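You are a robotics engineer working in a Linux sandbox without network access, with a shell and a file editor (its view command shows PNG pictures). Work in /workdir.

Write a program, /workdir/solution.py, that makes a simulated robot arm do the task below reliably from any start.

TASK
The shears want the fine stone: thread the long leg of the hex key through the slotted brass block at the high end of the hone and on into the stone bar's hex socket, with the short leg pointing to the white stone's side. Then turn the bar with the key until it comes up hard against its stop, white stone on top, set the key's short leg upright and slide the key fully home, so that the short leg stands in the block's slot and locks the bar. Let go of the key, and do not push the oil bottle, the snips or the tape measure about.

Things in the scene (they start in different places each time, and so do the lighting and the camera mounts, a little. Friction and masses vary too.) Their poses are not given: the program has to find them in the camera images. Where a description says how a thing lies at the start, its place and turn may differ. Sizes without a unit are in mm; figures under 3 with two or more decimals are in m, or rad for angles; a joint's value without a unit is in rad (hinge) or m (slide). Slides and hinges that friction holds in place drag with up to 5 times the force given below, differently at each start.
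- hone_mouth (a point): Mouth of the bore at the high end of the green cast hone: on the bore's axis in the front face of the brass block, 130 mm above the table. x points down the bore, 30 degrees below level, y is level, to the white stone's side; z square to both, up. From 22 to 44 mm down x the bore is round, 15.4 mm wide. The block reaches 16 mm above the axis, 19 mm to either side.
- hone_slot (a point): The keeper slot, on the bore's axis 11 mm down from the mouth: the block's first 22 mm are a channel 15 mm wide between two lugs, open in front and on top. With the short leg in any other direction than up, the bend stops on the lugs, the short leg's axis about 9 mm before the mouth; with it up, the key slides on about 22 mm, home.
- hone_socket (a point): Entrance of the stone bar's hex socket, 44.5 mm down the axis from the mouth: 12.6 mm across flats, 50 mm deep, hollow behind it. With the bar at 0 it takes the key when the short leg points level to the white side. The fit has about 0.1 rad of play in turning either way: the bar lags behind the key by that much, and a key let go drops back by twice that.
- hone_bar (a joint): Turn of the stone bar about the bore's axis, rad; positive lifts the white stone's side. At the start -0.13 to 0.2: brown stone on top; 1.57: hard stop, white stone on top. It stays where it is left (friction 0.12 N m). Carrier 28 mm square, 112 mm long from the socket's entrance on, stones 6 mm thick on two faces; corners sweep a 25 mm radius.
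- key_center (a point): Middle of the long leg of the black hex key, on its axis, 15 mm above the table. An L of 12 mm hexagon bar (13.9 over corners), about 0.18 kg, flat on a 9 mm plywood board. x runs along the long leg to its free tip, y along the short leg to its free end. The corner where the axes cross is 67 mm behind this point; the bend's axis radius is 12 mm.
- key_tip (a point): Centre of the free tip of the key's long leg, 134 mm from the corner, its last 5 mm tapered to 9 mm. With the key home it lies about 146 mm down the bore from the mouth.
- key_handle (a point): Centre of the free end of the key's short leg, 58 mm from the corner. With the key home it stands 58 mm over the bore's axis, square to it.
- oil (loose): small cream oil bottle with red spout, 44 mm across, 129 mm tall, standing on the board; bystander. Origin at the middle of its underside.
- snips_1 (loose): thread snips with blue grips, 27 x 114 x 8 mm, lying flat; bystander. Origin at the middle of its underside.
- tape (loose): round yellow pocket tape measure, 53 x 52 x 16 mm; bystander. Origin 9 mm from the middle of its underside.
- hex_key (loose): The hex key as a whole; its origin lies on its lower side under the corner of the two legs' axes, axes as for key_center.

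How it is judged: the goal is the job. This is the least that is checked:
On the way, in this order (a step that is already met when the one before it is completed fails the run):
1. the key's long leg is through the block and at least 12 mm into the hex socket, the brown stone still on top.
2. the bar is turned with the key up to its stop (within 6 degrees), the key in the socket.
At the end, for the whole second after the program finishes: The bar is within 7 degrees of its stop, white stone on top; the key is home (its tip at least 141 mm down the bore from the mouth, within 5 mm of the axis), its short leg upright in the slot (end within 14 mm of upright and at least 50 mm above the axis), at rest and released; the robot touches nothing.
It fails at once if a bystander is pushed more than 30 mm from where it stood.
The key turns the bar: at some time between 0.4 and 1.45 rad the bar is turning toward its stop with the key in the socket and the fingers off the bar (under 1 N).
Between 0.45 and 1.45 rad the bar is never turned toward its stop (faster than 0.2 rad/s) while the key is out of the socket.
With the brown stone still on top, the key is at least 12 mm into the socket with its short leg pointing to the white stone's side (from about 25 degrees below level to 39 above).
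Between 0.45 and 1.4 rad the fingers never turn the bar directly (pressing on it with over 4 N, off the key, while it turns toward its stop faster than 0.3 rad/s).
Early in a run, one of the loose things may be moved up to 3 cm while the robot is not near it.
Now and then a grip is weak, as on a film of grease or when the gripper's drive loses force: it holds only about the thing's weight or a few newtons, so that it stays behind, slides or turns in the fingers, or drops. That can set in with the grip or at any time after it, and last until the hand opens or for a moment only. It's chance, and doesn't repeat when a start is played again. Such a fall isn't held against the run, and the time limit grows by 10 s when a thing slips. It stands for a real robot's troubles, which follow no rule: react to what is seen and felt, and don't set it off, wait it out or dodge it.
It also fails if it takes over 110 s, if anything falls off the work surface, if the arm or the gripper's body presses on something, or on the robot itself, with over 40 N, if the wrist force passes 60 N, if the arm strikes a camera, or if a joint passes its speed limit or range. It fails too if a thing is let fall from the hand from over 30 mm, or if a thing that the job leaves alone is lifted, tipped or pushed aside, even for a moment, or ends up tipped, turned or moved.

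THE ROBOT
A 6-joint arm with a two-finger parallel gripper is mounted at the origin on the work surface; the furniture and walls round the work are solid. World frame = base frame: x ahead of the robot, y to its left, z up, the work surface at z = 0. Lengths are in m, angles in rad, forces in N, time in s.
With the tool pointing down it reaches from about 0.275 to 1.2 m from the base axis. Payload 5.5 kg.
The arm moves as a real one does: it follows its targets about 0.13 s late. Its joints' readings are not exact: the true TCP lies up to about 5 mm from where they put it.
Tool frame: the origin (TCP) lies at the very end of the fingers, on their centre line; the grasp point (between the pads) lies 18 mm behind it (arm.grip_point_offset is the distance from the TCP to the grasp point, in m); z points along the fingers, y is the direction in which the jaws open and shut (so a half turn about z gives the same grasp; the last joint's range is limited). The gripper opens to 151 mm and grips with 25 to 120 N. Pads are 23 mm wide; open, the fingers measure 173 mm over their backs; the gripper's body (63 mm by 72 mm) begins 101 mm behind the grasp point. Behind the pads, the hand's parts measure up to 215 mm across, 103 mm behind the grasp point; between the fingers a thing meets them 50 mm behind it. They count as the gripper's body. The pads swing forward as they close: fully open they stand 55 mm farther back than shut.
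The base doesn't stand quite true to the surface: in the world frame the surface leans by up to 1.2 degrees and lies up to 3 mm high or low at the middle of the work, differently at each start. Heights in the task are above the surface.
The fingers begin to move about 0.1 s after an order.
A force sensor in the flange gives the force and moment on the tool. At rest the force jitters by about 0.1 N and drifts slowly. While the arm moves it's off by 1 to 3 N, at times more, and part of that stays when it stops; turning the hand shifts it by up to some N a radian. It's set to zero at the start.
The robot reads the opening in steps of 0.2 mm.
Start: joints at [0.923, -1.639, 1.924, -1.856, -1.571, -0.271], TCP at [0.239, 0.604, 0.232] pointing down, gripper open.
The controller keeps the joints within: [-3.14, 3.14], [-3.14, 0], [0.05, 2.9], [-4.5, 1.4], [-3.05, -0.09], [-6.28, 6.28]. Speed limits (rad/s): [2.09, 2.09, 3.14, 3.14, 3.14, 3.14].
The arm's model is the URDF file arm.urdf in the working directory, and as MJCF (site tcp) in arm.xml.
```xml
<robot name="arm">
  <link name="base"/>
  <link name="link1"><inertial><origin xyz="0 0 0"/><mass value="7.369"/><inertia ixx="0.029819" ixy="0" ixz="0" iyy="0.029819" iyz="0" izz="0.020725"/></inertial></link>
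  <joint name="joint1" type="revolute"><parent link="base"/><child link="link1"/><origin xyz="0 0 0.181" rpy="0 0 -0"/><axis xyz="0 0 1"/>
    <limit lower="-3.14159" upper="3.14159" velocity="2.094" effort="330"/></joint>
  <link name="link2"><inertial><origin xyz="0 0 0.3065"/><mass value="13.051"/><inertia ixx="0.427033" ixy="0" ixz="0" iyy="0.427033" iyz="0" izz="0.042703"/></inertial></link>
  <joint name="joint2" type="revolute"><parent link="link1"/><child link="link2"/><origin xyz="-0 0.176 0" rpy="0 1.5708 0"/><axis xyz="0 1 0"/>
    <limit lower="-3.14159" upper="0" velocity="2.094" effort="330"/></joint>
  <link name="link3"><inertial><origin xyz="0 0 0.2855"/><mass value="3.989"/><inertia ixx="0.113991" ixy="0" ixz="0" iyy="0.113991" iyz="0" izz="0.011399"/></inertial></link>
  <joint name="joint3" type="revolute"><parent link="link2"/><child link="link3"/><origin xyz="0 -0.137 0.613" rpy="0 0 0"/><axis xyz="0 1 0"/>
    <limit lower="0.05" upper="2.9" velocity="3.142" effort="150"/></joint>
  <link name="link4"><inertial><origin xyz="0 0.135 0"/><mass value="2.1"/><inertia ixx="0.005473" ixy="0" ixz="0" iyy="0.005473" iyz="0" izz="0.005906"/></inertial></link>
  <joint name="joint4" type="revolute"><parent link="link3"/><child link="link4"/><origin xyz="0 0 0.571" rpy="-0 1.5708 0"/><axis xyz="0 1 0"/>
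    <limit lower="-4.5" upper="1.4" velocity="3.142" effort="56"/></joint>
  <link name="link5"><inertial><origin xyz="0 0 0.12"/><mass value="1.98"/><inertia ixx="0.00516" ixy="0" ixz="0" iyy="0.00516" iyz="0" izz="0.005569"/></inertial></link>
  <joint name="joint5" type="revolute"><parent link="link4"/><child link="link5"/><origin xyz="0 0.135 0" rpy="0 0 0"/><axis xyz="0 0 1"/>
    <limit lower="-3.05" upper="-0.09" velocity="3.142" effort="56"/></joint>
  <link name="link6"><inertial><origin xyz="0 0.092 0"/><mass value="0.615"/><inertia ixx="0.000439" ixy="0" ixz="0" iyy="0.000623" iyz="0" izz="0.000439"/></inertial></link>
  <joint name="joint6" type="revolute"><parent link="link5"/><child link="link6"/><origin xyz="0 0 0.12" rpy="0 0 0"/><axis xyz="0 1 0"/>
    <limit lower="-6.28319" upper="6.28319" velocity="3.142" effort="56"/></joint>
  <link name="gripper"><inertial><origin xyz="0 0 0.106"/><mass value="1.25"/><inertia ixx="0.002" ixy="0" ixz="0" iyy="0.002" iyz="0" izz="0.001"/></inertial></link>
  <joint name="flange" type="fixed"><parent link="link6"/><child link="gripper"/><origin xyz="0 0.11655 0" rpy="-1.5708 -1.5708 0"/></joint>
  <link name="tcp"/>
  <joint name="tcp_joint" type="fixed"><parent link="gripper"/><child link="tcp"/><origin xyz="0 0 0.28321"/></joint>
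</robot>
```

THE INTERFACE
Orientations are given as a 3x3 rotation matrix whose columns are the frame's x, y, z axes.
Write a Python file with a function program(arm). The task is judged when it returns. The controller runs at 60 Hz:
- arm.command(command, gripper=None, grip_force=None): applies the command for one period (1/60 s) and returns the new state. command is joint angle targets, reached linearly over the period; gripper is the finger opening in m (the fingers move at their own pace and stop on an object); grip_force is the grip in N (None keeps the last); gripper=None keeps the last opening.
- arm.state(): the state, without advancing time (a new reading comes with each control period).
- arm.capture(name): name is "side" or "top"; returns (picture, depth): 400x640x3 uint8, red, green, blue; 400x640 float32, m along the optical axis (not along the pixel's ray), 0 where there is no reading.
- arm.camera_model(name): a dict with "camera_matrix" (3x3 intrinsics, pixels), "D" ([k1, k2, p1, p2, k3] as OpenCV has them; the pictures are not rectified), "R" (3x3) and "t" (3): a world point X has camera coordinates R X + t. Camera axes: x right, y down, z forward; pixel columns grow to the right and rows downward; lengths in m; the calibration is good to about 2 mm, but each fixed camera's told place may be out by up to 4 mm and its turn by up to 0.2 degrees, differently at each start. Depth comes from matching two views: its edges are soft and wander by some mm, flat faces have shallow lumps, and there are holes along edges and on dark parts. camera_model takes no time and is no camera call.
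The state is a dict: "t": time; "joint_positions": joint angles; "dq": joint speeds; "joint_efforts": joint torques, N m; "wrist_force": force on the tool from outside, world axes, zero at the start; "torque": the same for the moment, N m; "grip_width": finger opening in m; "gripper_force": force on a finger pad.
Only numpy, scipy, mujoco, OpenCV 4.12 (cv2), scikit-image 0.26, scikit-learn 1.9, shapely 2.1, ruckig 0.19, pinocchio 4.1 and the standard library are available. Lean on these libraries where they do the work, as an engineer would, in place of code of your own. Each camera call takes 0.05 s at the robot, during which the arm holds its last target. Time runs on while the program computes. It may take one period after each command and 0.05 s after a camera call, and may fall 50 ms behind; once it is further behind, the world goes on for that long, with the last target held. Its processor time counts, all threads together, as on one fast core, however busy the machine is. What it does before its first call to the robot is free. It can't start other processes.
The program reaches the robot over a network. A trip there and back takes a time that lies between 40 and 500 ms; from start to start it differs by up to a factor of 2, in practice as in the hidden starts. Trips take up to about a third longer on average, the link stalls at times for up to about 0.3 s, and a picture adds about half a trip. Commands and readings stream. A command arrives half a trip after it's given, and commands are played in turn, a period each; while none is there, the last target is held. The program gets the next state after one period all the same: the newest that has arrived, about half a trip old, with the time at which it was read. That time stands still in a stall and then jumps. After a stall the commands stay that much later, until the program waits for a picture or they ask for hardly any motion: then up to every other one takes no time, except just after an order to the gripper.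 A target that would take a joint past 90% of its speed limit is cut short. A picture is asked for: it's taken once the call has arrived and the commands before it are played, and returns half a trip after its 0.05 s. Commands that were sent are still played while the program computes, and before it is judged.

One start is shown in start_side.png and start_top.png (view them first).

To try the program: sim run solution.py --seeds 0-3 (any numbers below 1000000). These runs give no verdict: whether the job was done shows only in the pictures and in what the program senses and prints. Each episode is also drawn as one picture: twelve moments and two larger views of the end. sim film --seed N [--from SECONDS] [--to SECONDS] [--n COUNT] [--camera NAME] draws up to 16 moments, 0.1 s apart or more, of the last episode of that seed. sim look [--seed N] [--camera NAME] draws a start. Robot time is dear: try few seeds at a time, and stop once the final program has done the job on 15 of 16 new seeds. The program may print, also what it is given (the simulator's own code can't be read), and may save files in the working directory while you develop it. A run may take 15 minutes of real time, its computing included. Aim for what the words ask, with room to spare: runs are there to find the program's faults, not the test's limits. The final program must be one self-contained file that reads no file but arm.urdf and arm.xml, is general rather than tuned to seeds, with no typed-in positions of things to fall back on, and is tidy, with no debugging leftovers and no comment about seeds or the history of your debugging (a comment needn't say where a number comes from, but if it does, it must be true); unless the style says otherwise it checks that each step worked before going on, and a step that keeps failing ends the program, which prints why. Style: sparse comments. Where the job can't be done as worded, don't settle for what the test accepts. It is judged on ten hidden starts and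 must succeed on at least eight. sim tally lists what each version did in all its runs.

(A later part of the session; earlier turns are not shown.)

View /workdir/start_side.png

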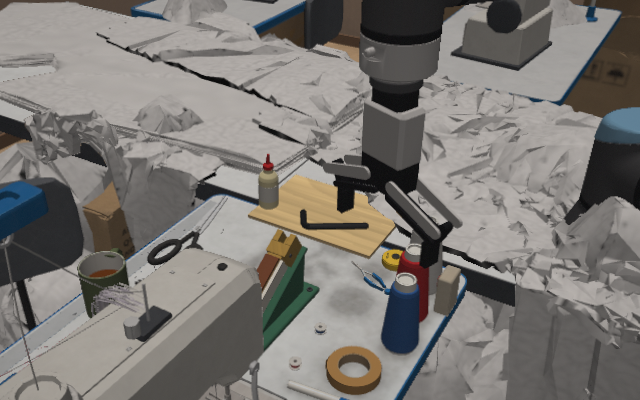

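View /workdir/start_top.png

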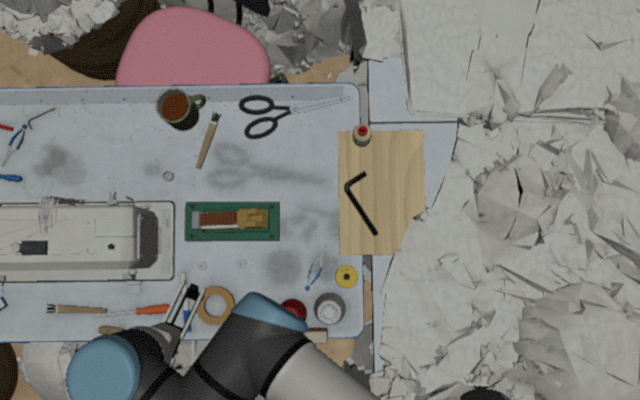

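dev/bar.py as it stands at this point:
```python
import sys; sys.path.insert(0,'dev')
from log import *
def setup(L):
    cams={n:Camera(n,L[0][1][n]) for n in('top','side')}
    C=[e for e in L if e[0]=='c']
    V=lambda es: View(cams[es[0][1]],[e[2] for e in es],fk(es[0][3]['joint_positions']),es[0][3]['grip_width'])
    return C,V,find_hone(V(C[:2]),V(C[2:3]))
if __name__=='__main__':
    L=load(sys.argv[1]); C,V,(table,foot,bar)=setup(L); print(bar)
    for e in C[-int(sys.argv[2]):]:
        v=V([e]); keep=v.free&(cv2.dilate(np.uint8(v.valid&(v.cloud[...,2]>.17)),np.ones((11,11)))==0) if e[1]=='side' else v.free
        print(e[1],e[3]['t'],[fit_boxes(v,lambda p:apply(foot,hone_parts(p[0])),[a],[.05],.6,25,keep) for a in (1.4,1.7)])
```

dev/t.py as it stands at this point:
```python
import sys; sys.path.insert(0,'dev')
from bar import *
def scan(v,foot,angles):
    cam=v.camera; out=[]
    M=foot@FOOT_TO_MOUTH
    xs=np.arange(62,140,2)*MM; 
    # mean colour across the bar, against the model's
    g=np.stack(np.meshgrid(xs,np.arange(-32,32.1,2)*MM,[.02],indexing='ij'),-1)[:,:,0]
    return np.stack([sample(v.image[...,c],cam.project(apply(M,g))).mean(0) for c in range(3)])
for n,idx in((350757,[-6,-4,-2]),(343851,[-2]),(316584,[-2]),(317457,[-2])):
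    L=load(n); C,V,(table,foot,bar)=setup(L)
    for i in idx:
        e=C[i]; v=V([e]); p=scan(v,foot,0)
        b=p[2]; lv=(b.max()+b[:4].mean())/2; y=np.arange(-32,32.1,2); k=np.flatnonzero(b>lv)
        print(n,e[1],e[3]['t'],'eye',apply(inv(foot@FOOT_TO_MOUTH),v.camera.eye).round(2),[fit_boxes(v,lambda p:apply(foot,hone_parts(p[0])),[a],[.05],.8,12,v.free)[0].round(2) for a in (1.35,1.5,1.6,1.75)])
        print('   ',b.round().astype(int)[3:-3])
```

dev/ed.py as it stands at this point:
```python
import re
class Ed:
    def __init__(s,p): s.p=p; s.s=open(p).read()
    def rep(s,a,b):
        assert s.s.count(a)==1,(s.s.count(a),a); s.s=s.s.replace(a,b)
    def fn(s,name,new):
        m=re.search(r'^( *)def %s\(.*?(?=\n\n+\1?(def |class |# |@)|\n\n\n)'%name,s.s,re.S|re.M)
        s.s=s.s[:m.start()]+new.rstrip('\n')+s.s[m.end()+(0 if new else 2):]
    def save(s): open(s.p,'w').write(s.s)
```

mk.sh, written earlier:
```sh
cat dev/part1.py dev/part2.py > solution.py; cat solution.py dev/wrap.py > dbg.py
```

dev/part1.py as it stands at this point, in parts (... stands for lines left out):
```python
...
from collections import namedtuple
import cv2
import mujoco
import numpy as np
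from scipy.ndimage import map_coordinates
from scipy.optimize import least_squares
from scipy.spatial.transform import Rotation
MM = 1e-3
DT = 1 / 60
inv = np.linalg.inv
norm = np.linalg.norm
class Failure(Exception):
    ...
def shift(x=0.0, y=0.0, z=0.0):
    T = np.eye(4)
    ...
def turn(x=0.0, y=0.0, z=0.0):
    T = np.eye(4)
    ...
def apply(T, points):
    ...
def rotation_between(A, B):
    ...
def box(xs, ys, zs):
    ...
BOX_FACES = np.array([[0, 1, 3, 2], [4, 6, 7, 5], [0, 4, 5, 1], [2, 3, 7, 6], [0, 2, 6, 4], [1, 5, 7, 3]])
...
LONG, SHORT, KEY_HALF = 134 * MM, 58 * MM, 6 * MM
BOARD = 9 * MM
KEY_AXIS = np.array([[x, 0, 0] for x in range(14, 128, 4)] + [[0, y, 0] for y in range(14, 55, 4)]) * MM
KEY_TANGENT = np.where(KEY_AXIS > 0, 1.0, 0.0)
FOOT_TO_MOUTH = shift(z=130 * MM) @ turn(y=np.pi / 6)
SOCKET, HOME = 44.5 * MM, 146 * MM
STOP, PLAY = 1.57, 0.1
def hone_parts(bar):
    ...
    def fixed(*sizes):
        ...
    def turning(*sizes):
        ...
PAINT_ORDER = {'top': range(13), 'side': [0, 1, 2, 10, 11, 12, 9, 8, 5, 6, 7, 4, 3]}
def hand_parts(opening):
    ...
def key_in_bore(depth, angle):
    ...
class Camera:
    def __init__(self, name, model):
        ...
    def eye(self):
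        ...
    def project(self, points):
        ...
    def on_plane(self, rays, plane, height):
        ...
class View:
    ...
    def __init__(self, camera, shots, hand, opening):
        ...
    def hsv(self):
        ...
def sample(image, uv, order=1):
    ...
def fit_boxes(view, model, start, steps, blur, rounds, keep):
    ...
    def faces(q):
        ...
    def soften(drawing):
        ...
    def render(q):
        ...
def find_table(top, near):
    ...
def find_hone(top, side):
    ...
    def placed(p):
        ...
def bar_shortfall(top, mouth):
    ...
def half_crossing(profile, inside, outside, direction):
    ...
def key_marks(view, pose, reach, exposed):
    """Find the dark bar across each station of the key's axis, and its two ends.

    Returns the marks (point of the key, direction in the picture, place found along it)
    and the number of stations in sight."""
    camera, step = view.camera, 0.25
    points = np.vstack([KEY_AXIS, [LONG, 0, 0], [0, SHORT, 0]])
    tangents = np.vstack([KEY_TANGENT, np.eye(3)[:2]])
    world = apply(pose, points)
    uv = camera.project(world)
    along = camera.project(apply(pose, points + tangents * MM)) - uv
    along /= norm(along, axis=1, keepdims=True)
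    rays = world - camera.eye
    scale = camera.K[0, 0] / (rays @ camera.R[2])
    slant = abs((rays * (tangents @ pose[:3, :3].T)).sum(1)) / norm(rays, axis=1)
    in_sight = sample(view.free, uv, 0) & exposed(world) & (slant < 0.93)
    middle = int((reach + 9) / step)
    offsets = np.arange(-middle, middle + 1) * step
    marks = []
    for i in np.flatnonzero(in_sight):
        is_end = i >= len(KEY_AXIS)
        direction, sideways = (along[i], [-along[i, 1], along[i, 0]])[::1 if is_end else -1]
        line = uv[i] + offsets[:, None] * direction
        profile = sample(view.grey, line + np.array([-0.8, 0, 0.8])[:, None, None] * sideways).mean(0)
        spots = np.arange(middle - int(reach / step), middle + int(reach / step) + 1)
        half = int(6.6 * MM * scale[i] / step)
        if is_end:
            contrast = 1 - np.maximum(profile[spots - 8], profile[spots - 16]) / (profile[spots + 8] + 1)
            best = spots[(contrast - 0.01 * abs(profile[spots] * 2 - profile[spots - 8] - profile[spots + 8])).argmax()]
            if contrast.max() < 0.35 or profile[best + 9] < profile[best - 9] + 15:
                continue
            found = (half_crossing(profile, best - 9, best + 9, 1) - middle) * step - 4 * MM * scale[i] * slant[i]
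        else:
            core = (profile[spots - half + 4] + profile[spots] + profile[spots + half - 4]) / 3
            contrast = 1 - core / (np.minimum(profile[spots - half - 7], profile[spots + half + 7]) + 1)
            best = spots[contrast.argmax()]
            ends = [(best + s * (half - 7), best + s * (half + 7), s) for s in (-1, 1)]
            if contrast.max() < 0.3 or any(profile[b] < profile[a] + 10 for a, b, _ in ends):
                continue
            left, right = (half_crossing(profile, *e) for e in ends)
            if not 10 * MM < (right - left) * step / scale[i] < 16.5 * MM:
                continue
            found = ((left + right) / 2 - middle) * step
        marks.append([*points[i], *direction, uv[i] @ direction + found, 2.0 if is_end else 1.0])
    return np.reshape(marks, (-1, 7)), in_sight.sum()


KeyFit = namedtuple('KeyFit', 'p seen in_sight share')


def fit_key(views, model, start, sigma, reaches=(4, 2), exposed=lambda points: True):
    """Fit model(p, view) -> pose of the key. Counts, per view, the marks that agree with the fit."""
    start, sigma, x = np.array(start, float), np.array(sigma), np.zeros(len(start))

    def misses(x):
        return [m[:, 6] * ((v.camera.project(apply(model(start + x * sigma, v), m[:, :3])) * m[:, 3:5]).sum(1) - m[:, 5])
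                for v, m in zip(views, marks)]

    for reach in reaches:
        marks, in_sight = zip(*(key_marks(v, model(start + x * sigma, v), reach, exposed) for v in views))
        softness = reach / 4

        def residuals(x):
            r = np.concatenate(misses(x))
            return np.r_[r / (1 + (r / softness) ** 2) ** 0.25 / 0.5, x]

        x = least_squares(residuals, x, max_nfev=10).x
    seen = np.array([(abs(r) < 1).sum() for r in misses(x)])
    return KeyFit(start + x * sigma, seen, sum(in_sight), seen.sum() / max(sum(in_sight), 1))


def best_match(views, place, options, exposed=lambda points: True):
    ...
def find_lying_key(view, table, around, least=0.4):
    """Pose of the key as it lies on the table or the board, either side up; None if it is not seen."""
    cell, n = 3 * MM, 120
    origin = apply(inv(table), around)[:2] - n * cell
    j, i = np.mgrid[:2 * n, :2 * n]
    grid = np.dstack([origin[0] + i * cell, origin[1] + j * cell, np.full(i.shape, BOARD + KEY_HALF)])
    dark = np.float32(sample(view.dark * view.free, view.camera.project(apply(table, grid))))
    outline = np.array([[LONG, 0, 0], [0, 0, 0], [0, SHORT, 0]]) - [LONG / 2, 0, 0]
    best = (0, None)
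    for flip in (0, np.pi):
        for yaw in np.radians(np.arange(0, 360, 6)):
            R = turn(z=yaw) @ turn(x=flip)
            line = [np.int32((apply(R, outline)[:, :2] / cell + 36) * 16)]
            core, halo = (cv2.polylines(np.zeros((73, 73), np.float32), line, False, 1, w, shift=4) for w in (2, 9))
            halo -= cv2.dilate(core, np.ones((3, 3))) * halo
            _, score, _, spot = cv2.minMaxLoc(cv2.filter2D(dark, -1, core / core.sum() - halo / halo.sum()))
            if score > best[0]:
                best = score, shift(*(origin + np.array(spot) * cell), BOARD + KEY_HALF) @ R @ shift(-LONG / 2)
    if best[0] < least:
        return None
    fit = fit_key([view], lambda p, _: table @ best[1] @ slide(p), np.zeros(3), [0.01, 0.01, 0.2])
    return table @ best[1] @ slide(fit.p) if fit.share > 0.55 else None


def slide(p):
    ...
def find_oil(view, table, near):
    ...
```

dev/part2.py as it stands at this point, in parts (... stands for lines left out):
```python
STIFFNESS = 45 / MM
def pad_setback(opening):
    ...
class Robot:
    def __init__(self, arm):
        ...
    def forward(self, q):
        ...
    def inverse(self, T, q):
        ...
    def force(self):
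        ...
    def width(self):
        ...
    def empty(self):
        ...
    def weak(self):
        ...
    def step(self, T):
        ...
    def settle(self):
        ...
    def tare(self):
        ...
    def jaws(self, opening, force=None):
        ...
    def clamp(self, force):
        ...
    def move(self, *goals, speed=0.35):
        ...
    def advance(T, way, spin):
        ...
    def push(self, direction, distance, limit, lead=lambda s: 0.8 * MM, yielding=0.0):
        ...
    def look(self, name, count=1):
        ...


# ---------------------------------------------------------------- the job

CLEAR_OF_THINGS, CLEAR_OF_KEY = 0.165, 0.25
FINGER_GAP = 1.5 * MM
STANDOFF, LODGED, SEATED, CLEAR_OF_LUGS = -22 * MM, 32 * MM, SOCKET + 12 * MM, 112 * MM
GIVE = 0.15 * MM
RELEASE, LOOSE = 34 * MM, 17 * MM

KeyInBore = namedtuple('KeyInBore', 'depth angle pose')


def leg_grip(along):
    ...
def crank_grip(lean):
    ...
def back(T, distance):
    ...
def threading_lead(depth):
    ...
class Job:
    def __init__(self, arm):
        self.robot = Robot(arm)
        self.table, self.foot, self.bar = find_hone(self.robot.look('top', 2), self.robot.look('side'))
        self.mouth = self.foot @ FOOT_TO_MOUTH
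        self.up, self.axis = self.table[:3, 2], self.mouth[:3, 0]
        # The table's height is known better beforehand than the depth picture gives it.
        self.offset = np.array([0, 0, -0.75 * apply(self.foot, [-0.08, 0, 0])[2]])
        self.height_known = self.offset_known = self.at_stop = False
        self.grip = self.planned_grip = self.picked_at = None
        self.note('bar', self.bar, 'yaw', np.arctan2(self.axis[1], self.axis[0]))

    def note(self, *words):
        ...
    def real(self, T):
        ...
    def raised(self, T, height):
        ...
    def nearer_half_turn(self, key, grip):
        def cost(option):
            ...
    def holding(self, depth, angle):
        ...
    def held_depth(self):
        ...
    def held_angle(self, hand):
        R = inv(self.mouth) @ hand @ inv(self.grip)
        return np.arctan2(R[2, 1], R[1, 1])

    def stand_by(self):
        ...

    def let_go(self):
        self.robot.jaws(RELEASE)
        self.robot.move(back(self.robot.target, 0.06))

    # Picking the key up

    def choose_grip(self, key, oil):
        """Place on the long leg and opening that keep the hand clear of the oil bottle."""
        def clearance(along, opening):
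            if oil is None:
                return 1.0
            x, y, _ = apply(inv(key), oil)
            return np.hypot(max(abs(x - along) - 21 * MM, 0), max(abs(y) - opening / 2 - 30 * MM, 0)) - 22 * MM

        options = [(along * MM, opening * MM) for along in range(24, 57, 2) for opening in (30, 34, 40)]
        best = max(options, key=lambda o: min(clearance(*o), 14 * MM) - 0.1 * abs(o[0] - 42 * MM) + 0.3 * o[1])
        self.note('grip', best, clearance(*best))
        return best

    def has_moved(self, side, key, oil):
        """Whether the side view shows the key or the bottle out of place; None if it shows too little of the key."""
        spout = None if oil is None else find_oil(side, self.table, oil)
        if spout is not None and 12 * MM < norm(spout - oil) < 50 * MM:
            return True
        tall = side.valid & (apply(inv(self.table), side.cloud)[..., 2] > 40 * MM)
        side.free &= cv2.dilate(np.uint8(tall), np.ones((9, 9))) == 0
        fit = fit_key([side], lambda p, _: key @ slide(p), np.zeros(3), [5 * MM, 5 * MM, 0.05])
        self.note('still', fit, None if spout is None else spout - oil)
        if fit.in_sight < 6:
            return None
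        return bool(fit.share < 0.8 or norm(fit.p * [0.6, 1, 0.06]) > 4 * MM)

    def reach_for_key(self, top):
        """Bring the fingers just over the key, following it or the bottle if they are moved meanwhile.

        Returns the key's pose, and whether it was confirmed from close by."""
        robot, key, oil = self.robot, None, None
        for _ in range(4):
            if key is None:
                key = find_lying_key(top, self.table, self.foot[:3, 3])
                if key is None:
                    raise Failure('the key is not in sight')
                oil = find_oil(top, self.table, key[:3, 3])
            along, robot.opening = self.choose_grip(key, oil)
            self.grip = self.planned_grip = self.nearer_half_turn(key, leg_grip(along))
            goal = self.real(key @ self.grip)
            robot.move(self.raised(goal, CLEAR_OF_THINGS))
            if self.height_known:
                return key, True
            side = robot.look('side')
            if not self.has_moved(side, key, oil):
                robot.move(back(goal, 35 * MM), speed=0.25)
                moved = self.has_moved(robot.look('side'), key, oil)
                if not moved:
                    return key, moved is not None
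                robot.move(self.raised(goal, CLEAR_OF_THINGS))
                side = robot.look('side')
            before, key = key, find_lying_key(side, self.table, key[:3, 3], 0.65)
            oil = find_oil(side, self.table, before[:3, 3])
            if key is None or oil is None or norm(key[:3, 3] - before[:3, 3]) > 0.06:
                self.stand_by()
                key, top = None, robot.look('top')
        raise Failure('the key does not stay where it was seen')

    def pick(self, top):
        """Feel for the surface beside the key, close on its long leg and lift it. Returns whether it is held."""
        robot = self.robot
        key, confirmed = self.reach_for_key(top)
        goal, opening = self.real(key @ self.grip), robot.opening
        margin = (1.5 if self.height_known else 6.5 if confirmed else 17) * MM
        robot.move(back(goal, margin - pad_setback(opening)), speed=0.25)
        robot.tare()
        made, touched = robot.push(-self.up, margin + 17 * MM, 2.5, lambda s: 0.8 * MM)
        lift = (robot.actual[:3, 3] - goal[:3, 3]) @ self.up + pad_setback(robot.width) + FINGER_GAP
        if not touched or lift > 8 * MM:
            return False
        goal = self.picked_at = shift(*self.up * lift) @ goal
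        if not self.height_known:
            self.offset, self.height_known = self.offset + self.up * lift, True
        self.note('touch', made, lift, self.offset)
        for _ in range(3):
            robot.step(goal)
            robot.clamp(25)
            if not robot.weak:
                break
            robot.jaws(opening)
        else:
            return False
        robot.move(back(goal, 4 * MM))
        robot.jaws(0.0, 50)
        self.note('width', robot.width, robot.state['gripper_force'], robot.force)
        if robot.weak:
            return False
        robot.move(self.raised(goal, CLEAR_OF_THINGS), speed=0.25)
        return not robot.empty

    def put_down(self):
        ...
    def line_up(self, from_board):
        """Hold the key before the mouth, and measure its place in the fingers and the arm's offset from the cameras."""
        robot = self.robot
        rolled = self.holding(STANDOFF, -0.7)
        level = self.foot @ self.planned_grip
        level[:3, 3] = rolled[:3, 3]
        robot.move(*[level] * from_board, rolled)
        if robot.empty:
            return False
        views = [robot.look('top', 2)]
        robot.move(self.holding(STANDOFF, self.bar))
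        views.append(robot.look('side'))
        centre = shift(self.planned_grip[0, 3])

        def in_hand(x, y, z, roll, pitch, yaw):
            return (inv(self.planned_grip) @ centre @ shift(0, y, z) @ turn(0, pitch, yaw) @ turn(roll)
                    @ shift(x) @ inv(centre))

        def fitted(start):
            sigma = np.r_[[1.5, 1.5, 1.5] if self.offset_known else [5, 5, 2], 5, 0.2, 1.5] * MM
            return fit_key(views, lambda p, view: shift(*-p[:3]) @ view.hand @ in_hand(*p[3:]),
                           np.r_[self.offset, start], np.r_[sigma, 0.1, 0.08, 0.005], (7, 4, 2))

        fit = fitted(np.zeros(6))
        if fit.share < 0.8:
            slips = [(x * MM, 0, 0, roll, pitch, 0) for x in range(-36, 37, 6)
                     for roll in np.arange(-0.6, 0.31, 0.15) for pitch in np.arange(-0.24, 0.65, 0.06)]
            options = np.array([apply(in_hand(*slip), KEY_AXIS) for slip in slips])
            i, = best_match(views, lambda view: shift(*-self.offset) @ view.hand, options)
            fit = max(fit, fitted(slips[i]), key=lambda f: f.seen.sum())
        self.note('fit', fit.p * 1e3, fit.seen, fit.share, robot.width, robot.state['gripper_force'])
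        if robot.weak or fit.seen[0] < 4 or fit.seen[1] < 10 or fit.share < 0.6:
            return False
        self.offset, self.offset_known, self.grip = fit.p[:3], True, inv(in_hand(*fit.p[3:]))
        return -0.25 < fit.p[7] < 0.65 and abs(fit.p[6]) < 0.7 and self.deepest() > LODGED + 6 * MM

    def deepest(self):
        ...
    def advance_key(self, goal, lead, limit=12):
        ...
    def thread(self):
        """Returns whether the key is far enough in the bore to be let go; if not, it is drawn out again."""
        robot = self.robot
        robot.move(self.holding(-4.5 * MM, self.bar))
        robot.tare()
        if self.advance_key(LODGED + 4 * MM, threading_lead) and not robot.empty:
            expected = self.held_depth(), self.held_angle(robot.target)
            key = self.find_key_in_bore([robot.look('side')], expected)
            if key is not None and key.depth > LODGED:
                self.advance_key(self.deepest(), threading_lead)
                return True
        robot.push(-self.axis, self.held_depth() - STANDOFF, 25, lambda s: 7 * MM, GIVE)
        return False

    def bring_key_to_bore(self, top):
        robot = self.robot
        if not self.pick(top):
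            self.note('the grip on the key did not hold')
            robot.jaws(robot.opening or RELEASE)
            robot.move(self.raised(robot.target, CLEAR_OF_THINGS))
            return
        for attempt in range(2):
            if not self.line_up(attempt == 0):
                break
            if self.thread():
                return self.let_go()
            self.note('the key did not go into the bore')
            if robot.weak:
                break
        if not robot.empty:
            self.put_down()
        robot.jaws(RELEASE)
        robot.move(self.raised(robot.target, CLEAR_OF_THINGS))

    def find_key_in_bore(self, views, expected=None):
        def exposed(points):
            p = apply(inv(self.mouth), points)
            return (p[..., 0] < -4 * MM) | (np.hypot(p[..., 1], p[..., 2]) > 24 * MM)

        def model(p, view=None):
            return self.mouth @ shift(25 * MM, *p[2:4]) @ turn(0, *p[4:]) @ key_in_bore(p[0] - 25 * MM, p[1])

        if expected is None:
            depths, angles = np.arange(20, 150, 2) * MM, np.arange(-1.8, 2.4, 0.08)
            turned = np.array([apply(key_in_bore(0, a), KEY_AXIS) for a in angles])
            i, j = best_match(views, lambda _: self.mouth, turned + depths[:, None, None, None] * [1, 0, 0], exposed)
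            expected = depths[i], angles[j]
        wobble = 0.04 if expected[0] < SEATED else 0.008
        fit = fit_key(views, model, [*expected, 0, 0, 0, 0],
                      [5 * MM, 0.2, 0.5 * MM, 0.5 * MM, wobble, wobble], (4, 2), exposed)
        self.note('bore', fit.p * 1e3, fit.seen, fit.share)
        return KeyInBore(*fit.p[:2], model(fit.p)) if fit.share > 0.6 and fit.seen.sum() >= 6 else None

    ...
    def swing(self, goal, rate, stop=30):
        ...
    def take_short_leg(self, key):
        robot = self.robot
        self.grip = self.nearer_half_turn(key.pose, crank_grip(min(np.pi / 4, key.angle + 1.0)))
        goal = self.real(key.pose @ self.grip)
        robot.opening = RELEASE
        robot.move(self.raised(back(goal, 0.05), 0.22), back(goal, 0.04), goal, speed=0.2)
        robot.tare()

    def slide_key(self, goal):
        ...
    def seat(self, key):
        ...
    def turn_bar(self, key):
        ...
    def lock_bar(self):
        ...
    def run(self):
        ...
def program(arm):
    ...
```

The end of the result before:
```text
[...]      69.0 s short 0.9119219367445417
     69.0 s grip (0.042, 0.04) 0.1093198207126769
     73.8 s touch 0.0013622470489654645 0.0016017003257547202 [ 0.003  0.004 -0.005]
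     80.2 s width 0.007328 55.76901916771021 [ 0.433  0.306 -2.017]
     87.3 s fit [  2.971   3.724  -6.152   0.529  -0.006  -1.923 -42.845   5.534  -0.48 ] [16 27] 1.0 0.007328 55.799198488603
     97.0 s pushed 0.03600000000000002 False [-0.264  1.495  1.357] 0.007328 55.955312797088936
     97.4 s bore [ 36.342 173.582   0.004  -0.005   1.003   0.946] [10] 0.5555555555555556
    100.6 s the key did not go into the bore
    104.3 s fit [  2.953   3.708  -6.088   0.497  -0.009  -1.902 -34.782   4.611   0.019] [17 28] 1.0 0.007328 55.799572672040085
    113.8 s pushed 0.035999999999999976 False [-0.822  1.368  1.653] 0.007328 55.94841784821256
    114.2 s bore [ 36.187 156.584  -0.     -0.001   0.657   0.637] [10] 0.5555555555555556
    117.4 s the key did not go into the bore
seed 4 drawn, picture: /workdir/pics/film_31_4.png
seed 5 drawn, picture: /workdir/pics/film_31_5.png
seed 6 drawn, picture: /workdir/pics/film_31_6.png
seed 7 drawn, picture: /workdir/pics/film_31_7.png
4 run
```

```bash
cd /workdir; cat > dev/t.py <<'E'
import sys; sys.path.insert(0,'dev')
from bar import *
T=[]
for n,t,ang in((317457,35.4,.145),(317457,97.4,.17),(342962,26.5,.1),(344222,35,.117)):
    L=load(n); C,V,(table,foot,bar)=setup(L); M=foot@FOOT_TO_MOUTH
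    e=min(C,key=lambda e:abs(e[3]['t']-t-.2)); v=V([e]); K=M@key_in_bore(.0363,ang)
    ex=lambda P:(apply(inv(M),P)[...,0]<-.004)
    m,_=key_marks(v,K,2,ex)
    im=cv2.resize(np.uint8(np.clip(v.image[...,::-1]*1.5*(.6+.4*v.free[...,None]),0,255)),None,fx=6,fy=6,interpolation=cv2.INTER_CUBIC)
    for u in v.camera.project(apply(K,KEY_AXIS)): cv2.circle(im,tuple(np.int32((u+.5)*6)),2,(0,0,255),-1)
    for u in v.camera.project(apply(K,m[:,:3])): cv2.circle(im,tuple(np.int32((u+.5)*6)),4,(0,255,0),1)
    u=np.int32(v.camera.project(apply(K,[.05,0,0]))*6); T.append(im[u[1]-260:u[1]+260,u[0]-200:u[0]+280])
cv2.imwrite('dev/a.png',np.hstack(T))
E
python3 dev/t.py; python3 dev/log.py 317457 73.5 80.5 15
```

View /workdir/dev/a.png

```text
73.50 [468.5 248.6   7.6] [-0.  -0.   0.7] [-0.7  0.5 -0.4] [-0.02 -0.08  0.  ] 40.1 0
73.71 [468.4 248.6   7.1] [0.  0.  0.8] [-0.9  0.4  0. ] [-0.01 -0.08  0.01] 40.1 0
74.01 [468.6 248.6   6.8] [-0.1 -0.1 -4.1] [ -7.9  -4.7 -17.9] [ 2.47 -2.82 -0.17] 40.1 9
74.26 [468.6 248.5  10.3] [-0.1 -0.1 -0.6] [-0.8  1.2  0.2] [-0.03 -0.07 -0.  ] 36.6 0
74.49 [468.4 248.5  10.9] [-0.  0. -0.] [-0.7  0.8  0.4] [-0.03 -0.08  0.  ] 25.4 0
74.75 [468.5 248.5  11. ] [-0.  -0.1  0.1] [-1.4  0.8 -2.5] [-0.01 -0.31 -0.  ] 13.3 4
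75.01 [468.7 248.6  11.2] [-0.2 -0.2  0.3] [-1.2  0.5 -3. ] [ 0.15 -0.29 -0.01] 10.8 26
75.26 [468.6 248.5  11. ] [-0.1 -0.1  0.1] [-0.4  1.2 -0.6] [-0.11 -0.05 -0.  ] 12.8 8
75.51 [468.5 248.5  11. ] [-0.  -0.1  0.1] [-0.4  1.   0.2] [-0.03 -0.07  0.01] 17.9 0
75.75 [468.5 248.5  10.9] [-0. -0.  0.] [-0.5  1.1  0.1] [-0.03 -0.07  0.01] 40.1 0
76.02 [468.4 248.5  10.9] [-0. -0.  0.] [-0.7  1.2 -0. ] [-0.03 -0.07  0.01] 40.1 0
76.23 [468.4 248.5  10.9] [-0.  0.  0.] [-0.5  1.   0.3] [-0.03 -0.07  0.  ] 37.3 0
76.47 [468.5 248.5  11. ] [-0. -0.  0.] [-0.4  1.3  0.2] [-0.04 -0.06  0.01] 27.5 0
76.74 [468.5 248.5  10.9] [-0. -0.  0.] [-0.5  1.1  0.3] [-0.04 -0.07  0.01] 14.7 0
77.02 [468.6 248.6  11.1] [-0.1 -0.1  0.2] [-1.   0.5 -3.2] [ 0.22 -0.33  0.  ] 10.8 26
77.26 [468.5 248.5  10.9] [-0. -0.  0.] [-0.6  0.8 -0.6] [-0.06 -0.04 -0.  ] 12.8 7
77.51 [468.5 248.5  11. ] [-0.1 -0.1  0.1] [-0.4  0.8 -0.1] [-0.02 -0.07  0.  ] 14.2 0
77.75 [468.4 248.5  10.9] [ 0. -0. -0.] [-0.7  0.5  0.1] [-0.02 -0.07  0.01] 40.1 0
77.99 [468.4 248.5  10.9] [-0.  0. -0.] [-0.5  0.8  0.2] [-0.03 -0.07  0.  ] 40.1 0
78.26 [468.5 248.5  10.9] [-0. -0.  0.] [-0.6  0.8  0.1] [-0.02 -0.07 -0.  ] 39.4 0
78.48 [468.4 248.5  10.9] [ 0.  0. -0.] [-0.6  0.7  0.1] [-0.02 -0.08  0.  ] 28.6 0
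78.72 [468.4 248.5  10.9] [-0.  0.  0.] [-0.8  0.9  0. ] [-0.02 -0.08  0.  ] 17.2 0
79.01 [468.7 248.5  11.2] [-0.1 -0.2  0.3] [-3.9 -1.7 -9.2] [ 0.99 -1.41 -0.  ] 11.0 24
79.22 [468.6 248.5  11.2] [-0.1 -0.2 -0.2] [-4.1 -1.6 -9.1] [ 0.99 -1.41  0.01] 11.0 25
79.50 [468.6 248.5  11.2] [-0.1 -0.1 -3.7] [-2.8 -0.7 -5.8] [ 0.64 -0.95  0.  ] 11.0 25
79.76 [468.3 248.5  14.4] [ 0.   0.1 -0.5] [-0.5  1.1  1.7] [-0.01 -0.05  0.01] 7.3 56
79.98 [468.3 248.4  14.8] [ 0.1  0.1 -0.1] [-0.2  1.1  1.9] [-0.02 -0.06  0.01] 7.3 56
80.26 [468.3 248.5  14.8] [ 0.1  0.1 -1.3] [-0.3  1.1  2.1] [-0.01 -0.05  0.01] 7.3 56
```

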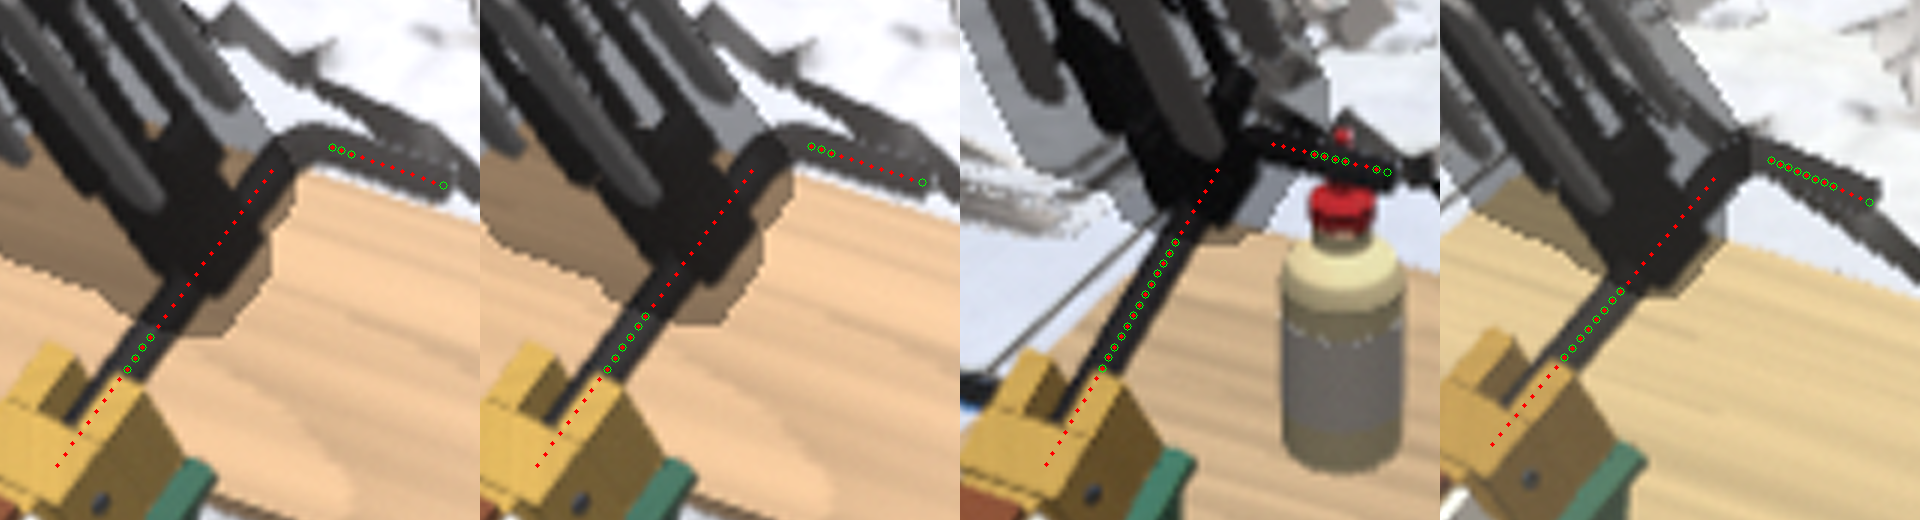

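```bash
cd /workdir; python3 - <<'E'
import sys; sys.path.insert(0,'dev')
from ed import Ed
e=Ed('dev/part1.py')
e.rep('''    and the number of stations in sight."""''','''    and the grey levels at the stations that are in sight but gave no mark."""''')
e.rep("    marks = []\n    for i in np.flatnonzero(in_sight):","    marks, blank = [], in_sight.copy()\n    for i in np.flatnonzero(in_sight):")
e.rep('''        marks.append([*points[i]''','''        blank[i] = False
        marks.append([*points[i]''')
e.rep("return np.reshape(marks, (-1, 7)), in_sight.sum()","return np.reshape(marks, (-1, 7)), sample(view.grey, uv[blank])")
e.rep("marks, in_sight = zip(","marks, blanks = zip(")
e.rep("'p seen in_sight share'","'p seen tested share'")
e.rep('''    """Fit model(p, view) -> pose of the key. Counts, per view, the marks that agree with the fit."""''',
'''    """Fit model(p, view) -> pose of the key, and count the marks that agree with it in each view.

    Stations that are black but give no mark, as before a dark background, count neither for nor against."""''')
e.rep('''    return KeyFit(start + x * sigma, seen, sum(in_sight), seen.sum() / max(sum(in_sight), 1))''',
'''    p, tested = start + x * sigma, 0
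    for view, found, blank in zip(views, marks, blanks):
        black = np.median(sample(view.grey, view.camera.project(apply(model(p, view), found[:, :3])))) if len(found) else 0
        tested += len(found) + (blank > 1.3 * black + 10).sum()
    return KeyFit(p, seen, tested, seen.sum() / max(tested, 1))''')
e.rep("if fit.share > 0.55 else None","if fit.share > 0.7 and fit.seen[0] >= 18 else None")
e.s=e.s.rstrip('\n')+'''


def find_obstacles(top, table, near):
    """Points of tall things around the key, and of low coloured ones such as the snips and the tape measure."""
    hue, saturation, value = cv2.split(top.hsv())
    coloured = (value > 40) & ((saturation > 90) & (hue > 45) & (hue < 130) | (saturation > 165) & (abs(hue - 27.0) < 8))
    low = top.camera.on_plane(top.camera.rays[coloured & top.free], table, 0.01)
    points = top.cloud[top.valid & top.free]
    tall = points[abs(apply(inv(table), points)[:, 2] - 0.12) < 0.065]
    return [p[norm(p[:, :2] - near[:2], axis=1) < 0.22] for p in (tall, low)]

'''
e.save()
e=Ed('dev/part2.py')
e.rep("if fit.in_sight < 6:","if fit.tested < 6:")
e.fn('choose_grip','''    def choose_grip(self, key, oil, tall, low):
        """Place on the long leg and opening that keep the hand clear of other things."""
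        if oil is not None:
            ring = [[np.cos(a), np.sin(a), 0] for a in np.arange(0, 2 * np.pi, 0.2)]
            tall = np.vstack([tall[norm(tall[:, :2] - oil[:2], axis=1) > 60 * MM], oil + 22 * MM * np.array(ring)])
        tall, low = (apply(inv(key), points)[:, :2] for points in (tall, low))

        def gap(points, along, half_size):
            outside = abs(points - [along, 0]) - half_size
            return (norm(np.maximum(outside, 0), axis=1) + np.minimum(outside.max(1), 0)).min(initial=14 * MM)

        def clearance(along, opening):
            return min(gap(tall, along, [21 * MM, opening / 2 + 30 * MM]),
                       gap(low, along, [12 * MM, opening / 2 + 11 * MM]))

        def merit(option):
            along, opening = option
            return (clearance(along, opening) + 0.3 * opening - 0.1 * min(abs(along - 42 * MM), 20 * MM)
                    - 7 * MM * (along > THREADING_REACH))

        best = max(((along * MM, opening * MM) for along in range(24, 125, 2) for opening in (30, 34, 40)), key=merit)
        self.note('grip', best, clearance(*best), len(tall), len(low))
        if clearance(*best) < -3 * MM:
            raise Failure('there is no room for the fingers at the key')
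        return best
''')
e.rep("GIVE = 0.15","THREADING_REACH = 57 * MM\nGIVE = 0.15")
e.rep('''                oil = find_oil(top, self.table, key[:3, 3])
            along, robot.opening = self.choose_grip(key, oil)
            self.grip = self.planned_grip = self.nearer_half_turn(key, leg_grip(along))
''','''                oil, things = find_oil(top, self.table, key[:3, 3]), find_obstacles(top, self.table, key[:3, 3])
            along, robot.opening = self.choose_grip(key, oil, *things)
            self.face = 0.0 if key[2, 2] > 0 else np.pi
            self.grip = self.planned_grip = self.nearer_half_turn(key, turn(x=self.face) @ leg_grip(along))
            self.refuge = key[:3, 1] * (0 if oil is None else -35 * MM * np.sign(apply(inv(key), oil)[1]))
''')
e.rep("self.grip = self.planned_grip = self.picked_at = None","self.grip = self.planned_grip = self.picked_at = self.face = self.refuge = None")
e.rep("margin = (1.5 if self.height_known else 6.5 if confirmed else 17) * MM","margin = (3 if self.height_known else 6.5 if confirmed else 17) * MM")
e.rep("return np.arctan2(R[2, 1], R[1, 1])","return (np.arctan2(R[2, 1], R[1, 1]) + 2) % (2 * np.pi) - 2")
e.rep('''        rolled = self.holding(STANDOFF, -0.7)
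        level = self.foot @ self.planned_grip''','''        rolled = self.holding(STANDOFF, self.face - 0.7)
        level = self.foot @ turn(x=self.face) @ self.planned_grip''')
e.rep("robot.move(self.holding(STANDOFF, self.bar))","robot.move(self.holding(STANDOFF, self.face + self.bar))")
e.rep("robot.move(self.holding(-4.5 * MM, self.bar))","robot.move(self.holding(-4.5 * MM, self.face + self.bar))")
e.rep('''return (inv(self.planned_grip) @ centre @ shift(0, y, z) @ turn(0, pitch, yaw) @ turn(roll)
                    @ shift(x) @ inv(centre))''','''return (inv(self.planned_grip) @ centre @ shift(0, y, z) @ turn(0, pitch, yaw) @ turn(roll)
                    @ shift(x) @ inv(centre))''')
e.rep("centre = shift(self.planned_grip[0, 3])","centre = shift(self.planned_grip[0, 3]) @ turn(x=self.face)")
e.rep('''                self.advance_key(self.deepest(), threading_lead)
                return True''','''                if self.face:
                    # A key that lay upside down is rolled toward upright, to be turned on by its short leg.
                    self.swing(np.pi - 1.0, 0.6)
                else:
                    self.advance_key(self.deepest(), threading_lead)
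                return True''')
e.rep('''        for attempt in range(2):
            if not''','''        crowded = self.grip[0, 3] > THREADING_REACH
        if crowded:
            self.note('moving the key to where it can be gripped near its bend')
            self.picked_at = shift(*self.refuge) @ self.picked_at
        for attempt in range(0 if crowded else 2):
            if not''')
e.rep("crank_grip(min(np.pi / 4, key.angle + 1.0))","crank_grip(np.clip(np.pi / 4, key.angle - 1.2, key.angle + 1.0))")
e.rep("np.arange(-1.8, 2.4, 0.08)","np.arange(-1.8, 2.6, 0.08)")
e.rep("fit.share > 0.6 and fit.seen.sum() >= 6 else None","fit.share > 0.7 and fit.seen.sum() >= 5 * len(views) else None")
e.rep("fit.share < 0.6:","fit.share < 0.7:")
e.rep("        if fit.share < 0.8:\n            slips","        if fit.share < 0.85 or fit.seen[0] < 8:\n            slips")
e.save()
E
sh mk.sh; sim run dbg.py --seeds 7-12 | grep -v '^       [01]'
```

```text
seed 7: ran (80.21 s, 1.59 s of it while the program computed)
  peaks (forces smoothed over 0.04 s; joint_speed as a share of its limit): {'wrist_N': 25.22, 'joint_speed': 0.68}
  printed:
    /workdir/dev/logs/317457.pkl
      0.7 s bar 0.13242886863921927 yaw 1.40564230169531
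      1.6 s grip (0.042, 0.04) 0.014 1226 912
      4.6 s still KeyFit(p=array([ 0.001,  0.   , -0.006]), seen=array([42]), tested=np.int64(42), share=np.float64(1.0)) [-0.001 -0.001 -0.   ]
      6.3 s still KeyFit(p=array([-0.   , -0.006, -0.018]), seen=array([19]), tested=np.int64(22), share=np.float64(0.8636363636363636)) [0.    0.001 0.   ]
      8.0 s grip (0.042, 0.04) 0.014 1226 912
      9.4 s still KeyFit(p=array([-0.,  0.,  0.]), seen=array([42]), tested=np.int64(42), share=np.float64(1.0)) [0. 0. 0.]
     11.1 s still KeyFit(p=array([-0.,  0., -0.]), seen=array([31]), tested=np.int64(31), share=np.float64(1.0)) [0. 0. 0.]
     16.5 s touch 0.007786057865256481 0.0002539744083694274 [-0.    -0.    -0.004]
     18.8 s width 0.007328 55.768260531713736 [-0.076 -0.335 -2.509]
     26.0 s fit [  2.521   3.311  -5.266  -6.243   0.001  -1.77  -27.13   11.743   0.055] [16 26] 0.9767441860465116 0.007328 55.79811358568576
     35.7 s pushed 0.036000000000000004 False [-0.464  0.872 -0.029] 0.007328 55.7923592627219
     36.0 s bore [ 36.293 143.453  -0.014   0.008   0.615   1.743] [8] 1.0
     41.6 s pushed 0.06872504612256528 False [-0.483  2.227  1.446] 0.007328 55.96379816625358
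     45.9 s bore [ 70.579  19.438   0.267  -0.626 -10.207  -1.807] [23 23] 0.9583333333333334
     45.9 s short 0.9184035351712002
     49.7 s width 0.010305 [-1.429  1.269  0.901]
     56.4 s stop 1.935469738223012 False
     60.5 s bore [  69.818 1931.12    -0.206    0.046    1.253    2.443] [16 24] 1.0
     60.5 s short 0.0011308665339977634
     74.4 s slid 0.1499977415338653 True [-13.346  -0.192   2.639]
     78.4 s bore [ 146.229 1570.835    0.032    0.162    0.299   -0.104] [9 9] 1.0
     78.4 s short 0.0010004349711833413
     78.4 s done
seed 8: ran (83.38 s, 1.87 s of it while the program computed)
  peaks (forces smoothed over 0.04 s; joint_speed as a share of its limit): {'wrist_N': 23.47, 'joint_speed': 0.63}
  printed:
    /workdir/dev/logs/337583.pkl
      0.7 s bar -0.08270093465225027 yaw 1.747249305566869
      1.6 s grip (0.042, 0.04) 0.014 120 22
      4.9 s still KeyFit(p=array([ 0.   ,  0.001, -0.006]), seen=array([26]), tested=np.int64(38), share=np.float64(0.6842105263157895)) [-0.001  0.003 -0.   ]
      7.9 s grip (0.042, 0.04) 0.014 113 0
     10.4 s still KeyFit(p=array([ 0.   ,  0.003, -0.009]), seen=array([42]), tested=np.int64(42), share=np.float64(1.0)) [ 0.001 -0.001 -0.   ]
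     12.3 s still KeyFit(p=array([ 0.   ,  0.003, -0.009]), seen=array([42]), tested=np.int64(42), share=np.float64(1.0)) [-0.001  0.003 -0.   ]
     18.0 s touch 0.008562148575713139 -0.0005500736510305527 [-0.    -0.    -0.001]
     20.3 s width 0.007328 55.76287855234912 [-0.364 -0.093 -2.266]
     26.7 s fit [  1.449   4.257   0.393   2.184   0.01   -0.519 -27.572  10.131  -1.997] [16 24] 1.0 0.007328 55.789938634149266
     36.2 s pushed 0.035999999999999976 False [ 0.04  -0.256  0.084] 0.007328 55.78897139272576
     36.5 s bore [  35.946 -103.489   -0.194    0.074    1.873    1.325] [15] 0.9375
     43.3 s pushed 0.07714334186148544 False [-0.334 -0.001 -1.06 ] 0.007328 55.71985485573805
     47.4 s bore [  79.011 -220.941    0.157   -0.284   -6.1     -2.949] [22 21] 0.9772727272727273
     47.4 s short 1.140828275924621
     51.6 s width 0.013282 [-0.058  1.456 -1.073]
     58.8 s stop 1.9240042595978148 False
     63.5 s bore [  77.262 1911.12    -0.517    0.293    4.427    5.925] [18 22] 0.975609756097561
     63.5 s short -0.003673075797548378
     77.3 s slid 0.1513971777715149 True [-13.74    0.504   2.279]
     81.6 s bore [ 146.453 1574.744   -0.026   -0.019   -2.322    0.075] [9 9] 1.0
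     81.6 s short -0.003872413819930265
     81.6 s done
seed 9: ran (76.88 s, 1.92 s of it while the program computed)
  peaks (forces smoothed over 0.04 s; joint_speed as a share of its limit): {'wrist_N': 25.08, 'joint_speed': 0.62}
  printed:
    /workdir/dev/logs/346094.pkl
      0.5 s bar 0.16530302428380933 yaw 1.41018362948264
      1.4 s grip (0.042, 0.04) 0.014 371 390
      4.5 s still KeyFit(p=array([-0.012, -0.   ,  0.027]), seen=array([8]), tested=np.int64(42), share=np.float64(0.19047619047619047)) [-0.001  0.004 -0.   ]
      7.2 s grip (0.042, 0.04) 0.014 341 387
      9.5 s still KeyFit(p=array([ 0.001, -0.002,  0.004]), seen=array([41]), tested=np.int64(41), share=np.float64(1.0)) [-0.001  0.004 -0.   ]
     11.1 s still KeyFit(p=array([-0.   , -0.002,  0.008]), seen=array([26]), tested=np.int64(26), share=np.float64(1.0)) None
     16.1 s touch 0.008990018408568792 -0.0010169668224398218 [-0.    -0.    -0.001]
     20.3 s width 0.007328 55.77902260243718 [-0.079 -0.033 -2.375]
     26.3 s fit [ -4.414   3.203   0.909   2.626   0.003   0.142 -18.891   3.902  -1.713] [16 29] 1.0 0.007328 55.8083241400891
     34.6 s pushed 0.036000000000000004 False [ 0.231  0.142 -0.454] 0.007328 55.80899752363621
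     34.9 s bore [ 35.733 159.713   0.032  -0.021  -4.134   1.786] [18] 0.9473684210526315
     40.6 s pushed 0.07760778724815073 False [-0.515 -0.602 -0.526] 0.007328 55.749811814108625
     44.7 s bore [ 79.537 112.62    0.418  -0.534  -8.586  -3.77 ] [22 21] 0.9772727272727273
     44.7 s short 0.8994291925515276
     48.3 s width 0.010076 [-1.423  0.349  1.48 ]
     54.8 s stop 1.9507175241793333 False
     59.2 s bore [  79.983 1822.856   -0.19     0.222    3.808    4.486] [13 20] 0.9428571428571428
     59.2 s short -0.01196760217574628
     71.1 s slid 0.14833671487168237 True [-14.131   0.198   2.766]
     75.2 s bore [ 146.011 1575.093   -0.01    -0.043   -1.035    0.029] [9 5] 0.9333333333333333
     75.2 s short -0.01283424167530732
     75.2 s done
seed 10: ran (64.06 s, 1.48 s of it while the program computed)
  peaks (forces smoothed over 0.04 s; joint_speed as a share of its limit): {'wrist_N': 27.7, 'joint_speed': 0.59}
  printed:
    /workdir/dev/logs/328191.pkl
      0.5 s bar 0.012234156703401538 yaw 1.3659815123117602
      1.4 s grip (0.042, 0.04) 0.014 1007 9
      4.4 s still KeyFit(p=array([ 0.001, -0.001, -0.004]), seen=array([41]), tested=np.int64(41), share=np.float64(1.0)) [-0.001  0.002  0.   ]
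      6.1 s still KeyFit(p=array([ 0.009, -0.   , -0.012]), seen=array([7]), tested=np.int64(31), share=np.float64(0.22580645161290322)) [-0.001  0.002  0.   ]
      7.6 s grip (0.042, 0.04) 0.014 1007 9
      8.9 s still KeyFit(p=array([ 0.,  0., -0.]), seen=array([40]), tested=np.int64(40), share=np.float64(1.0)) [0. 0. 0.]
     10.5 s still KeyFit(p=array([-0.,  0., -0.]), seen=array([30]), tested=np.int64(30), share=np.float64(1.0)) [0. 0. 0.]
     14.7 s touch 0.0070249767614083665 0.0009444392335342749 [ 0.    -0.    -0.003]
     17.0 s width 0.007328 55.771108326516696 [-0.106 -0.131 -2.369]
     22.5 s fit [  0.208  -0.136  -3.282  -1.018  -0.002  -0.706 -14.578   6.714   0.117] [18 25] 1.0 0.007328 55.799414624707424
     31.0 s pushed 0.03600000000000003 False [ 0.056 -0.035  0.284] 0.007328 55.79954746172007
     31.3 s bore [35.75  10.436 -0.008  0.008 -1.414  2.399] [16] 0.9411764705882353
     36.5 s pushed 0.07395675792613543 False [-0.881  1.799  0.848] 0.007328 55.928163723979196
     40.7 s bore [ 75.316 -82.026   0.109  -0.439  -7.013   1.103] [23 22] 0.9782608695652174
     40.7 s short 1.0035403369997724
     44.3 s width 0.010305 [-1.787  0.896  1.079]
     50.7 s stop 1.87450324285687 True
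     58.4 s slid 0.1515332615972699 True [-16.185  -0.072   2.319]
     62.4 s bore [ 146.242 1574.509    0.06     0.057   -1.241   -0.2  ] [9 9] 1.0
     62.4 s short 0.012014693367515275
     62.4 s done
seed 11: ran (66.48 s, 1.52 s of it while the program computed)
  peaks (forces smoothed over 0.04 s; joint_speed as a share of its limit): {'wrist_N': 22.69, 'joint_speed': 0.58}
  printed:
    /workdir/dev/logs/333484.pkl
      0.6 s bar -0.04224696857163837 yaw 1.704965069657303
      1.4 s grip (0.042, 0.04) 0.014 46 0
      4.8 s still KeyFit(p=array([ 0.002, -0.002, -0.001]), seen=array([41]), tested=np.int64(41), share=np.float64(1.0)) [ 0.001  0.002 -0.   ]
      6.4 s still KeyFit(p=array([ 0.   , -0.01 ,  0.001]), seen=array([22]), tested=np.int64(25), share=np.float64(0.88)) [ 0.001  0.002 -0.   ]
      7.9 s grip (0.042, 0.04) 0.014 46 0
      9.3 s still KeyFit(p=array([-0., -0.,  0.]), seen=array([42]), tested=np.int64(42), share=np.float64(1.0)) [0. 0. 0.]
     10.9 s still KeyFit(p=array([-0.001,  0.   , -0.   ]), seen=array([31]), tested=np.int64(31), share=np.float64(1.0)) [0. 0. 0.]
     16.5 s touch 0.0097126789172687 -0.00170794433516441 [ 0.    -0.     0.002]
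     18.7 s width 0.007328 55.81785201728053 [-0.3    0.029 -2.536]
     24.2 s fit [  4.506   6.498   2.945  -1.563   0.01    0.028 -17.487  -2.593   0.934] [15 26] 1.0 0.007328 55.84784948492597
     32.9 s pushed 0.035999999999999976 False [ 0.339 -0.263  0.111] 0.007328 55.848639203832136
     33.1 s bore [ 35.761 -56.48   -0.104   0.044   0.016  -0.777] [17] 1.0
     38.7 s pushed 0.07344831006127753 False [-0.122 -0.048  0.002] 0.007328 55.798364215297624
     42.8 s bore [  75.949 -173.48     0.365   -0.445   -8.562   -4.205] [23 22] 1.0
     42.8 s short 1.0784266951602088
     46.8 s width 0.011679 [-0.668 -0.823  0.372]
     53.0 s stop 1.8364399297301777 True
     60.5 s slid 0.14682675104895115 True [-12.995   0.312   2.445]
     64.7 s bore [ 146.321 1573.015    0.012    0.312    1.009   -0.039] [8 9] 0.9444444444444444
     64.7 s short -0.0034256011162222357
     64.7 s done
seed 12: ran (68.9 s, 1.73 s of it while the program computed)
  peaks (forces smoothed over 0.04 s; joint_speed as a share of its limit): {'wrist_N': 22.64, 'joint_speed': 0.6}
  printed:
    /workdir/dev/logs/316020.pkl
      0.6 s bar 0.14655308122605468 yaw 1.6204509023391038
      1.4 s grip (0.042, 0.04) 0.014 287 116
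      4.7 s still KeyFit(p=array([0.008, 0.011, 0.005]), seen=array([42]), tested=np.int64(42), share=np.float64(1.0)) [ 0.004 -0.002  0.   ]
      7.7 s grip (0.042, 0.04) 0.014 192 214
     10.1 s still KeyFit(p=array([-0.002, -0.002,  0.003]), seen=array([42]), tested=np.int64(42), share=np.float64(1.0)) [ 0.004 -0.002  0.   ]
     11.7 s still KeyFit(p=array([-0.002, -0.002,  0.003]), seen=array([34]), tested=np.int64(34), share=np.float64(1.0)) [ 0.004 -0.002  0.   ]
     16.1 s touch 0.006646455992892418 0.0013132186590573418 [-0.     0.    -0.003]
     18.4 s width 0.007328 55.81907071675232 [-0.201 -0.495 -2.323]
     24.1 s fit [  1.301   0.886  -2.782  -1.045   0.002  -0.11  -14.812   3.852  -0.781] [16 25] 0.9761904761904762 0.007328 55.85101212607697
     33.5 s pushed 0.035999999999999976 False [-0.27  -0.382  0.207] 0.007328 55.85256723410566
     33.8 s bore [ 37.383 122.618   0.082  -0.053  21.894  -1.024] [12] 0.8
     40.0 s pushed 0.07393761001939117 False [-0.905  1.107  1.396] 0.007328 55.99599512290297
     44.0 s bore [75.097 69.996  0.268 -0.407 -7.742  0.449] [23 21] 0.9565217391304348
     44.0 s short 0.9341429707131286
     47.7 s width 0.010305 [-1.623  1.596  0.362]
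     54.3 s stop 1.9347850207319315 True
     63.0 s slid 0.14993379480582514 True [-12.309   0.415   1.674]
     67.1 s bore [ 145.634 1562.508    0.172    0.052    0.002   -0.588] [9 9] 1.0
     67.1 s short 0.01121798984004674
     67.1 s done
seed 7 drawn, picture: /workdir/pics/film_37_7.png
seed 8 drawn, picture: /workdir/pics/film_37_8.png
seed 9 drawn, picture: /workdir/pics/film_37_9.png
seed 10 drawn, picture: /workdir/pics/film_37_10.png
seed 11 drawn, picture: /workdir/pics/film_37_11.png
seed 12 drawn, picture: /workdir/pics/film_37_12.png
6 run
```

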